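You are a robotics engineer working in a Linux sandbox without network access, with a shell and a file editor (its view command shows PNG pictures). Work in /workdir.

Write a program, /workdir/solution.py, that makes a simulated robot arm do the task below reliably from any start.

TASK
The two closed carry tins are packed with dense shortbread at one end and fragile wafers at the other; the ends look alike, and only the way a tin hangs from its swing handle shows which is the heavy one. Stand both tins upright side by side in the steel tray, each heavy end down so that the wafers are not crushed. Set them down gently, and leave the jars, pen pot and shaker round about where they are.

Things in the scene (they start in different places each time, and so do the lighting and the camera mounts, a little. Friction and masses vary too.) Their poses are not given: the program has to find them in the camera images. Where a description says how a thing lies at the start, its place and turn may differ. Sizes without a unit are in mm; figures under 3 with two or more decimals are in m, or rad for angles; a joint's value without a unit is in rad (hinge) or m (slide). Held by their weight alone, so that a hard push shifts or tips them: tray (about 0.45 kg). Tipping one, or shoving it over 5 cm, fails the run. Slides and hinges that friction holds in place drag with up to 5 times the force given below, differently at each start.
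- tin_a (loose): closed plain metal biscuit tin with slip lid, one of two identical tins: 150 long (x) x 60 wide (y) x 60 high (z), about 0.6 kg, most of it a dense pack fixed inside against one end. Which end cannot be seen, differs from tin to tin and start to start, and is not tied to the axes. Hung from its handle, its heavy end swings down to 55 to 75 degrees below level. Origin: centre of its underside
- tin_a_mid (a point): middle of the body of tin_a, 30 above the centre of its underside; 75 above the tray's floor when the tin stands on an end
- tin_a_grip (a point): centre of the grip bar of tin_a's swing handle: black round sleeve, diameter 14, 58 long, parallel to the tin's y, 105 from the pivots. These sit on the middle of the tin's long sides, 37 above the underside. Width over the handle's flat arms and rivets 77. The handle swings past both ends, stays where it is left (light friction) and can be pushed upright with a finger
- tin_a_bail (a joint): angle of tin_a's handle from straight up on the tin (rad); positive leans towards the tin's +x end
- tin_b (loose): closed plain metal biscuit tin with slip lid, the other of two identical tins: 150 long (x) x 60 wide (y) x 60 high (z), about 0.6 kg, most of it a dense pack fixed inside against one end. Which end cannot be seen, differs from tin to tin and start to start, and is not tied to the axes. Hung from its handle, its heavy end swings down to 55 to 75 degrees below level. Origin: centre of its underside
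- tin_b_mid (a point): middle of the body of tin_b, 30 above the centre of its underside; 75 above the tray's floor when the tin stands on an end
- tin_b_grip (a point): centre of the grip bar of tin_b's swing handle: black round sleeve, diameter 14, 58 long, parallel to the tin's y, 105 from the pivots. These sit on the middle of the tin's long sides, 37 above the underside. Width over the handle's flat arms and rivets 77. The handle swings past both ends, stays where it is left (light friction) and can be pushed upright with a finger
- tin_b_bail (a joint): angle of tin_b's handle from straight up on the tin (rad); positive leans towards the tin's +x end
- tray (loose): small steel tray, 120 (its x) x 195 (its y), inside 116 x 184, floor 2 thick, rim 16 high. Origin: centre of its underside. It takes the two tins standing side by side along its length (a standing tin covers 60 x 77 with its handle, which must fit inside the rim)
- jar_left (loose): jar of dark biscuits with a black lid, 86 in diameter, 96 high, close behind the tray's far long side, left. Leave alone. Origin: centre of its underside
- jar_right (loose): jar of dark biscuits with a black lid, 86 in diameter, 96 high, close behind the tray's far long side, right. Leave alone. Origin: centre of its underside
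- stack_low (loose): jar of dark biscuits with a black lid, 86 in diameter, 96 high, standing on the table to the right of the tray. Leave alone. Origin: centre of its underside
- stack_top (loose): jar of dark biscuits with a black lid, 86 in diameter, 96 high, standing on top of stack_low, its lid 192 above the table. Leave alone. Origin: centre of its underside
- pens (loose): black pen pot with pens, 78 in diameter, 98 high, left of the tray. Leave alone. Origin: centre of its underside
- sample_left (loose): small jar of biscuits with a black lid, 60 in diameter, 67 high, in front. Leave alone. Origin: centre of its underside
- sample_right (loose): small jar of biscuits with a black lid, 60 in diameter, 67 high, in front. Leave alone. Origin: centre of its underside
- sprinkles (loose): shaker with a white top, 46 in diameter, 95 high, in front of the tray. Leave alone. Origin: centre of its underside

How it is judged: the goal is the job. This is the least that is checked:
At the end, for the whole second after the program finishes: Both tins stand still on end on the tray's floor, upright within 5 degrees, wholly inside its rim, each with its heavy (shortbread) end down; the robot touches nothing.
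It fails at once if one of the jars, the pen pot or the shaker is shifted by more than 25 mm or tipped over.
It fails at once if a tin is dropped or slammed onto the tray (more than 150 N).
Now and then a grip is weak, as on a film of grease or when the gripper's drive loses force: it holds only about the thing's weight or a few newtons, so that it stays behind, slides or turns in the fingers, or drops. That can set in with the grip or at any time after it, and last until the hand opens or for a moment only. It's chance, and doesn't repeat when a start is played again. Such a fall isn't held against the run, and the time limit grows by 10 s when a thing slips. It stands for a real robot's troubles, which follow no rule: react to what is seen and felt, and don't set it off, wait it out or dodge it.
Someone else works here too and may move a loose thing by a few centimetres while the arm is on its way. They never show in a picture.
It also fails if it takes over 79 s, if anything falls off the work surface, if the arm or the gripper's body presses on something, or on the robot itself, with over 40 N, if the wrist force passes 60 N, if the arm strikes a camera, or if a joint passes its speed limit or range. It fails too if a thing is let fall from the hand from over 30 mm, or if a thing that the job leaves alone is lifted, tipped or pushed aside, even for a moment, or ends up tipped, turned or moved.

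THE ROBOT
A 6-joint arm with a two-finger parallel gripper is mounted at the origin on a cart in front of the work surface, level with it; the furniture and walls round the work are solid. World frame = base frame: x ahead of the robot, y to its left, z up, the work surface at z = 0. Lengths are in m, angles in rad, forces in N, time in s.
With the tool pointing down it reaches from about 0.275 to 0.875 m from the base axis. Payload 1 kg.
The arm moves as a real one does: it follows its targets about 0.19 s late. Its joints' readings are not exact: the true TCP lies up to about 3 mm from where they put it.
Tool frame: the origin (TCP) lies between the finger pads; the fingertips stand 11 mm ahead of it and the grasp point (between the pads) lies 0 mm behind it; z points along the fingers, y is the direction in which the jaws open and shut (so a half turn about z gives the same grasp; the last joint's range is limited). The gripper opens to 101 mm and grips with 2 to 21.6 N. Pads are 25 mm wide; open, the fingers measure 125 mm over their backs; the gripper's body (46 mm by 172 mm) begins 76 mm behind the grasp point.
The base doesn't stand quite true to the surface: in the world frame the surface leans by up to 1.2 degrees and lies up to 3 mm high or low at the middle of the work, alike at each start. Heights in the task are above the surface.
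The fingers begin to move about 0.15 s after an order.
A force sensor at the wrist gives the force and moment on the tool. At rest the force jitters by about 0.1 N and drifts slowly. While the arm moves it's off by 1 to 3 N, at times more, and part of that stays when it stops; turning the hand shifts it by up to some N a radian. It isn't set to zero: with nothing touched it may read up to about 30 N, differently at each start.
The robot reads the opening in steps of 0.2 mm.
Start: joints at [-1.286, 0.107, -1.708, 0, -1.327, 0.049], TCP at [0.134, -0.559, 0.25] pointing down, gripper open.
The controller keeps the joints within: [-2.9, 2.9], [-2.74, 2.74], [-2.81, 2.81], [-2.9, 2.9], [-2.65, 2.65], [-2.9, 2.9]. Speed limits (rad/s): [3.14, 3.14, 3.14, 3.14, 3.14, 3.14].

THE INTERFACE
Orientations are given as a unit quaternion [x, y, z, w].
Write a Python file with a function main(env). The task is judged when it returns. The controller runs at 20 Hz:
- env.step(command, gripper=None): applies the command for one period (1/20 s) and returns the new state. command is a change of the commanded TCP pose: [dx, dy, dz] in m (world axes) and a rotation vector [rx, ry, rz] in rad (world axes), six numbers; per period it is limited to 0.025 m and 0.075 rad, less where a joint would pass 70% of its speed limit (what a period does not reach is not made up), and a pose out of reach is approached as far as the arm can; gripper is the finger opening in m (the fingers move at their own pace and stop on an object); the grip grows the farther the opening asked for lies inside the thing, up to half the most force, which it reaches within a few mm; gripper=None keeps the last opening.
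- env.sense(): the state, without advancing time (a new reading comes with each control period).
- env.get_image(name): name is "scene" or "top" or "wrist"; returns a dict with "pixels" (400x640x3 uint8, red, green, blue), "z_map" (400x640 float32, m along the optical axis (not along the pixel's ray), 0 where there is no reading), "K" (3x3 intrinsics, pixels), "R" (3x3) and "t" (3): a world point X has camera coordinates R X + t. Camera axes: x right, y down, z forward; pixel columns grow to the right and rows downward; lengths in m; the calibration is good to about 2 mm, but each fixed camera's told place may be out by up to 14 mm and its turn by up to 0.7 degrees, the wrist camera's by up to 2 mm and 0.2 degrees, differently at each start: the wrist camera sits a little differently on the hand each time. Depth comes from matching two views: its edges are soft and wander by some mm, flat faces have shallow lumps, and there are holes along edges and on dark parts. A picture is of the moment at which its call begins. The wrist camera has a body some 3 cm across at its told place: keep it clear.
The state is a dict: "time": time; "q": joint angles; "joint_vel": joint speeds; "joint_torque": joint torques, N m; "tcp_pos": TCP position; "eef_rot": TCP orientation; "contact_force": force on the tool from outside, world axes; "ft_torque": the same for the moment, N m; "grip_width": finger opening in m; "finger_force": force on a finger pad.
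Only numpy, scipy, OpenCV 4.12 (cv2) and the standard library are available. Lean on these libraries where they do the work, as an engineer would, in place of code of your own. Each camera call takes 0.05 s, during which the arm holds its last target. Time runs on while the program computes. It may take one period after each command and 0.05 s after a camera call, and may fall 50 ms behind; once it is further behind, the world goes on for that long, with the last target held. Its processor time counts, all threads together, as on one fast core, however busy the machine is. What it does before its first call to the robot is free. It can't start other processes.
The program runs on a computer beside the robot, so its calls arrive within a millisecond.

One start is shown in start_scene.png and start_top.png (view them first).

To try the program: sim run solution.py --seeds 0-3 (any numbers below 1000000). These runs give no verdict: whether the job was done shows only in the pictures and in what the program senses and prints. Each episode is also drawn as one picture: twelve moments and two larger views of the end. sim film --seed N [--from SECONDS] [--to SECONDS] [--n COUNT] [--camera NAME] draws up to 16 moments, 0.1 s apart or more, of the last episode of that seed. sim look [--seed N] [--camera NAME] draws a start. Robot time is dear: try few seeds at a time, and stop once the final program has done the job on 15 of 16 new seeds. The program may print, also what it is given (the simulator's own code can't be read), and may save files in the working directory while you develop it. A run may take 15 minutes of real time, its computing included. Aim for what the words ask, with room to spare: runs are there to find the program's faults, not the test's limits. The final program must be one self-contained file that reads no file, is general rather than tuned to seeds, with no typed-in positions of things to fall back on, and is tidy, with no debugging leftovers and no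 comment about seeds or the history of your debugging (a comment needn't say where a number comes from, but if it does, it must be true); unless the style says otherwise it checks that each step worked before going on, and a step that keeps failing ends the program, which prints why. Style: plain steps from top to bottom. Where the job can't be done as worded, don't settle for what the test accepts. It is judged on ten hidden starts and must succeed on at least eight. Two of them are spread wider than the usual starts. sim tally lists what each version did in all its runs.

View /workdir/start_scene.png

View /workdir/start_top.png

```bash
cd /workdir; ls -la; sim --help; sim run --help; sim film --help; sim look --help; nproc; python3 -V
```

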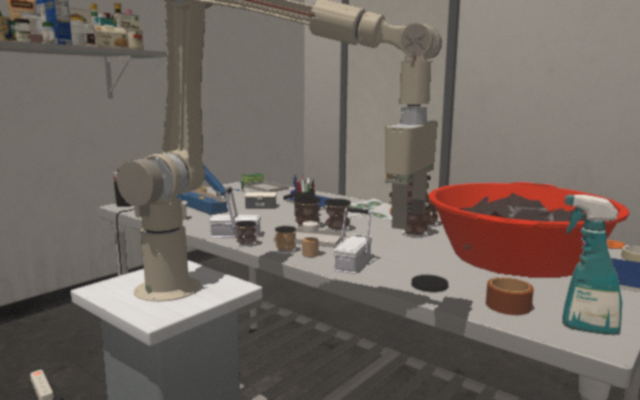

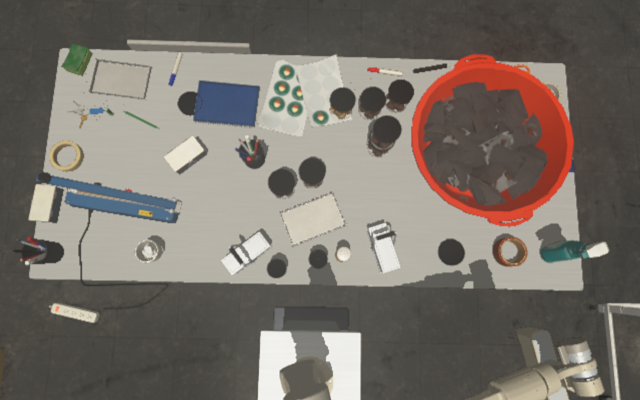

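```text
total 620
drwxr-xr-x  3 agent agent   4096 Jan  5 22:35 .
drwxr-xr-x 23 root  root    4096 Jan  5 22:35 ..
drwxr-xr-x  2 agent agent   4096 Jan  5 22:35 pics
-rw-r--r--  1 agent agent 329980 Jan  1  1970 start_scene.png
-rw-r--r--  1 agent agent 287721 Jan  1  1970 start_top.png
usage: sim [-h] {run,look,film,tally} ...

positional arguments:
  {run,look,film,tally}

options:
  -h, --help            show this help message and exit
usage: sim run [-h] [--seeds SEEDS] [--film] program

positional arguments:
  program

options:
  -h, --help     show this help message and exit
  --seeds SEEDS
  --film
usage: sim film [-h] [--seed SEED] [--from START] [--to STOP] [--n N]
                [--camera CAMERA]

options:
  -h, --help       show this help message and exit
  --seed SEED
  --from START
  --to STOP
  --n N
  --camera CAMERA
usage: sim look [-h] [--seed SEED] [--camera CAMERA]

options:
  -h, --help       show this help message and exit
  --seed SEED
  --camera CAMERA
4
Python 3.13.15
```

```bash
cd /workdir; mkdir -p d; cat > probe.py <<'E'
import numpy as np, pickle, time
def main(env):
    s=env.sense(); print(s)
    o={n:env.get_image(n) for n in ("scene","top","wrist")}
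    for n in o: print(n,o[n]['K'],o[n]['R'],-o[n]['R'].T@o[n]['t'])
    o['s']=s
    pickle.dump(o,open('d/start_%d.pkl'%(time.time()*1000),'wb'))
E
sim run probe.py --seeds 0; for i in 1 2 3 4 5 6; do sim look --seed $i --camera top; done; ls d pics
```

```text
seed 0: ran (1.45 s)
  peaks (forces smoothed over 0.04 s; joint_speed as a share of its limit): {'wrist_N': 0.51, 'joint_speed': 0.01}
  printed:
    {'time': 0.0, 'q': array([-1.28608992,  0.11608094, -1.72208383,  0.00259203, -1.32749768,
            0.04898774]), 'joint_vel': array([ 0.00114163,  0.01313698, -0.02089325,  0.00315766, -0.00570381,
           -0.00047519]), 'joint_torque': array([ 4.57066797e-02, -1.59206436e+01,  1.37290238e+01, -6.23675037e-01,
           -5.31941921e-02,  1.01833839e-02]), 'tcp_pos': array([ 0.13314279, -0.55263056,  0.23649073]), 'eef_rot': array([ 0.78508747, -0.61926671, -0.00907768, -0.00799998]), 'contact_force': array([  4.17591162,   8.08686062, -13.54936693]), 'ft_torque': array([ 0.27456931, -0.01657295,  0.07621198]), 'finger_force': 0.0, 'grip_width': 0.1007}
    scene [[507.31480584   0.         323.5335533 ]
     [  0.         507.31480584 196.60902638]
     [  0.           0.           1.        ]] [[ 0.63568996 -0.76984621 -0.05687773]
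     [-0.20107912 -0.09399942 -0.97505451]
     [ 0.74529555  0.63126929 -0.21455449]] [-0.6071029  -1.01680765  0.44692552]
    top [[433.27506854   0.         320.77094066]
     [  0.         433.27506854 194.89372839]
     [  0.           0.           1.        ]] [[-0.00314815 -0.99988007 -0.01516348]
     [-0.98776099  0.00547394 -0.15587902]
     [ 0.15594333  0.01448716 -0.98765976]] [ 0.37267909 -0.01500247  1.40967625]
    wrist [[322.10661919   0.         319.5026915 ]
     [  0.         322.10661919 197.36408416]
     [  0.           0.           1.        ]] [[-0.97247811 -0.23299195 -0.00103491]
     [-0.22215496  0.92588857  0.30557738]
     [-0.07023885  0.29739722 -0.95216668]] [ 0.14221423 -0.63003723  0.37104128]
1 run
picture: /workdir/pics/look_1.png
picture: /workdir/pics/look_2.png
picture: /workdir/pics/look_3.png
picture: /workdir/pics/look_4.png
picture: /workdir/pics/look_5.png
picture: /workdir/pics/look_6.png
d:
start_1799188714975.pkl

pics:
look_1.png
look_2.png
look_3.png
look_4.png
look_5.png
look_6.png
```

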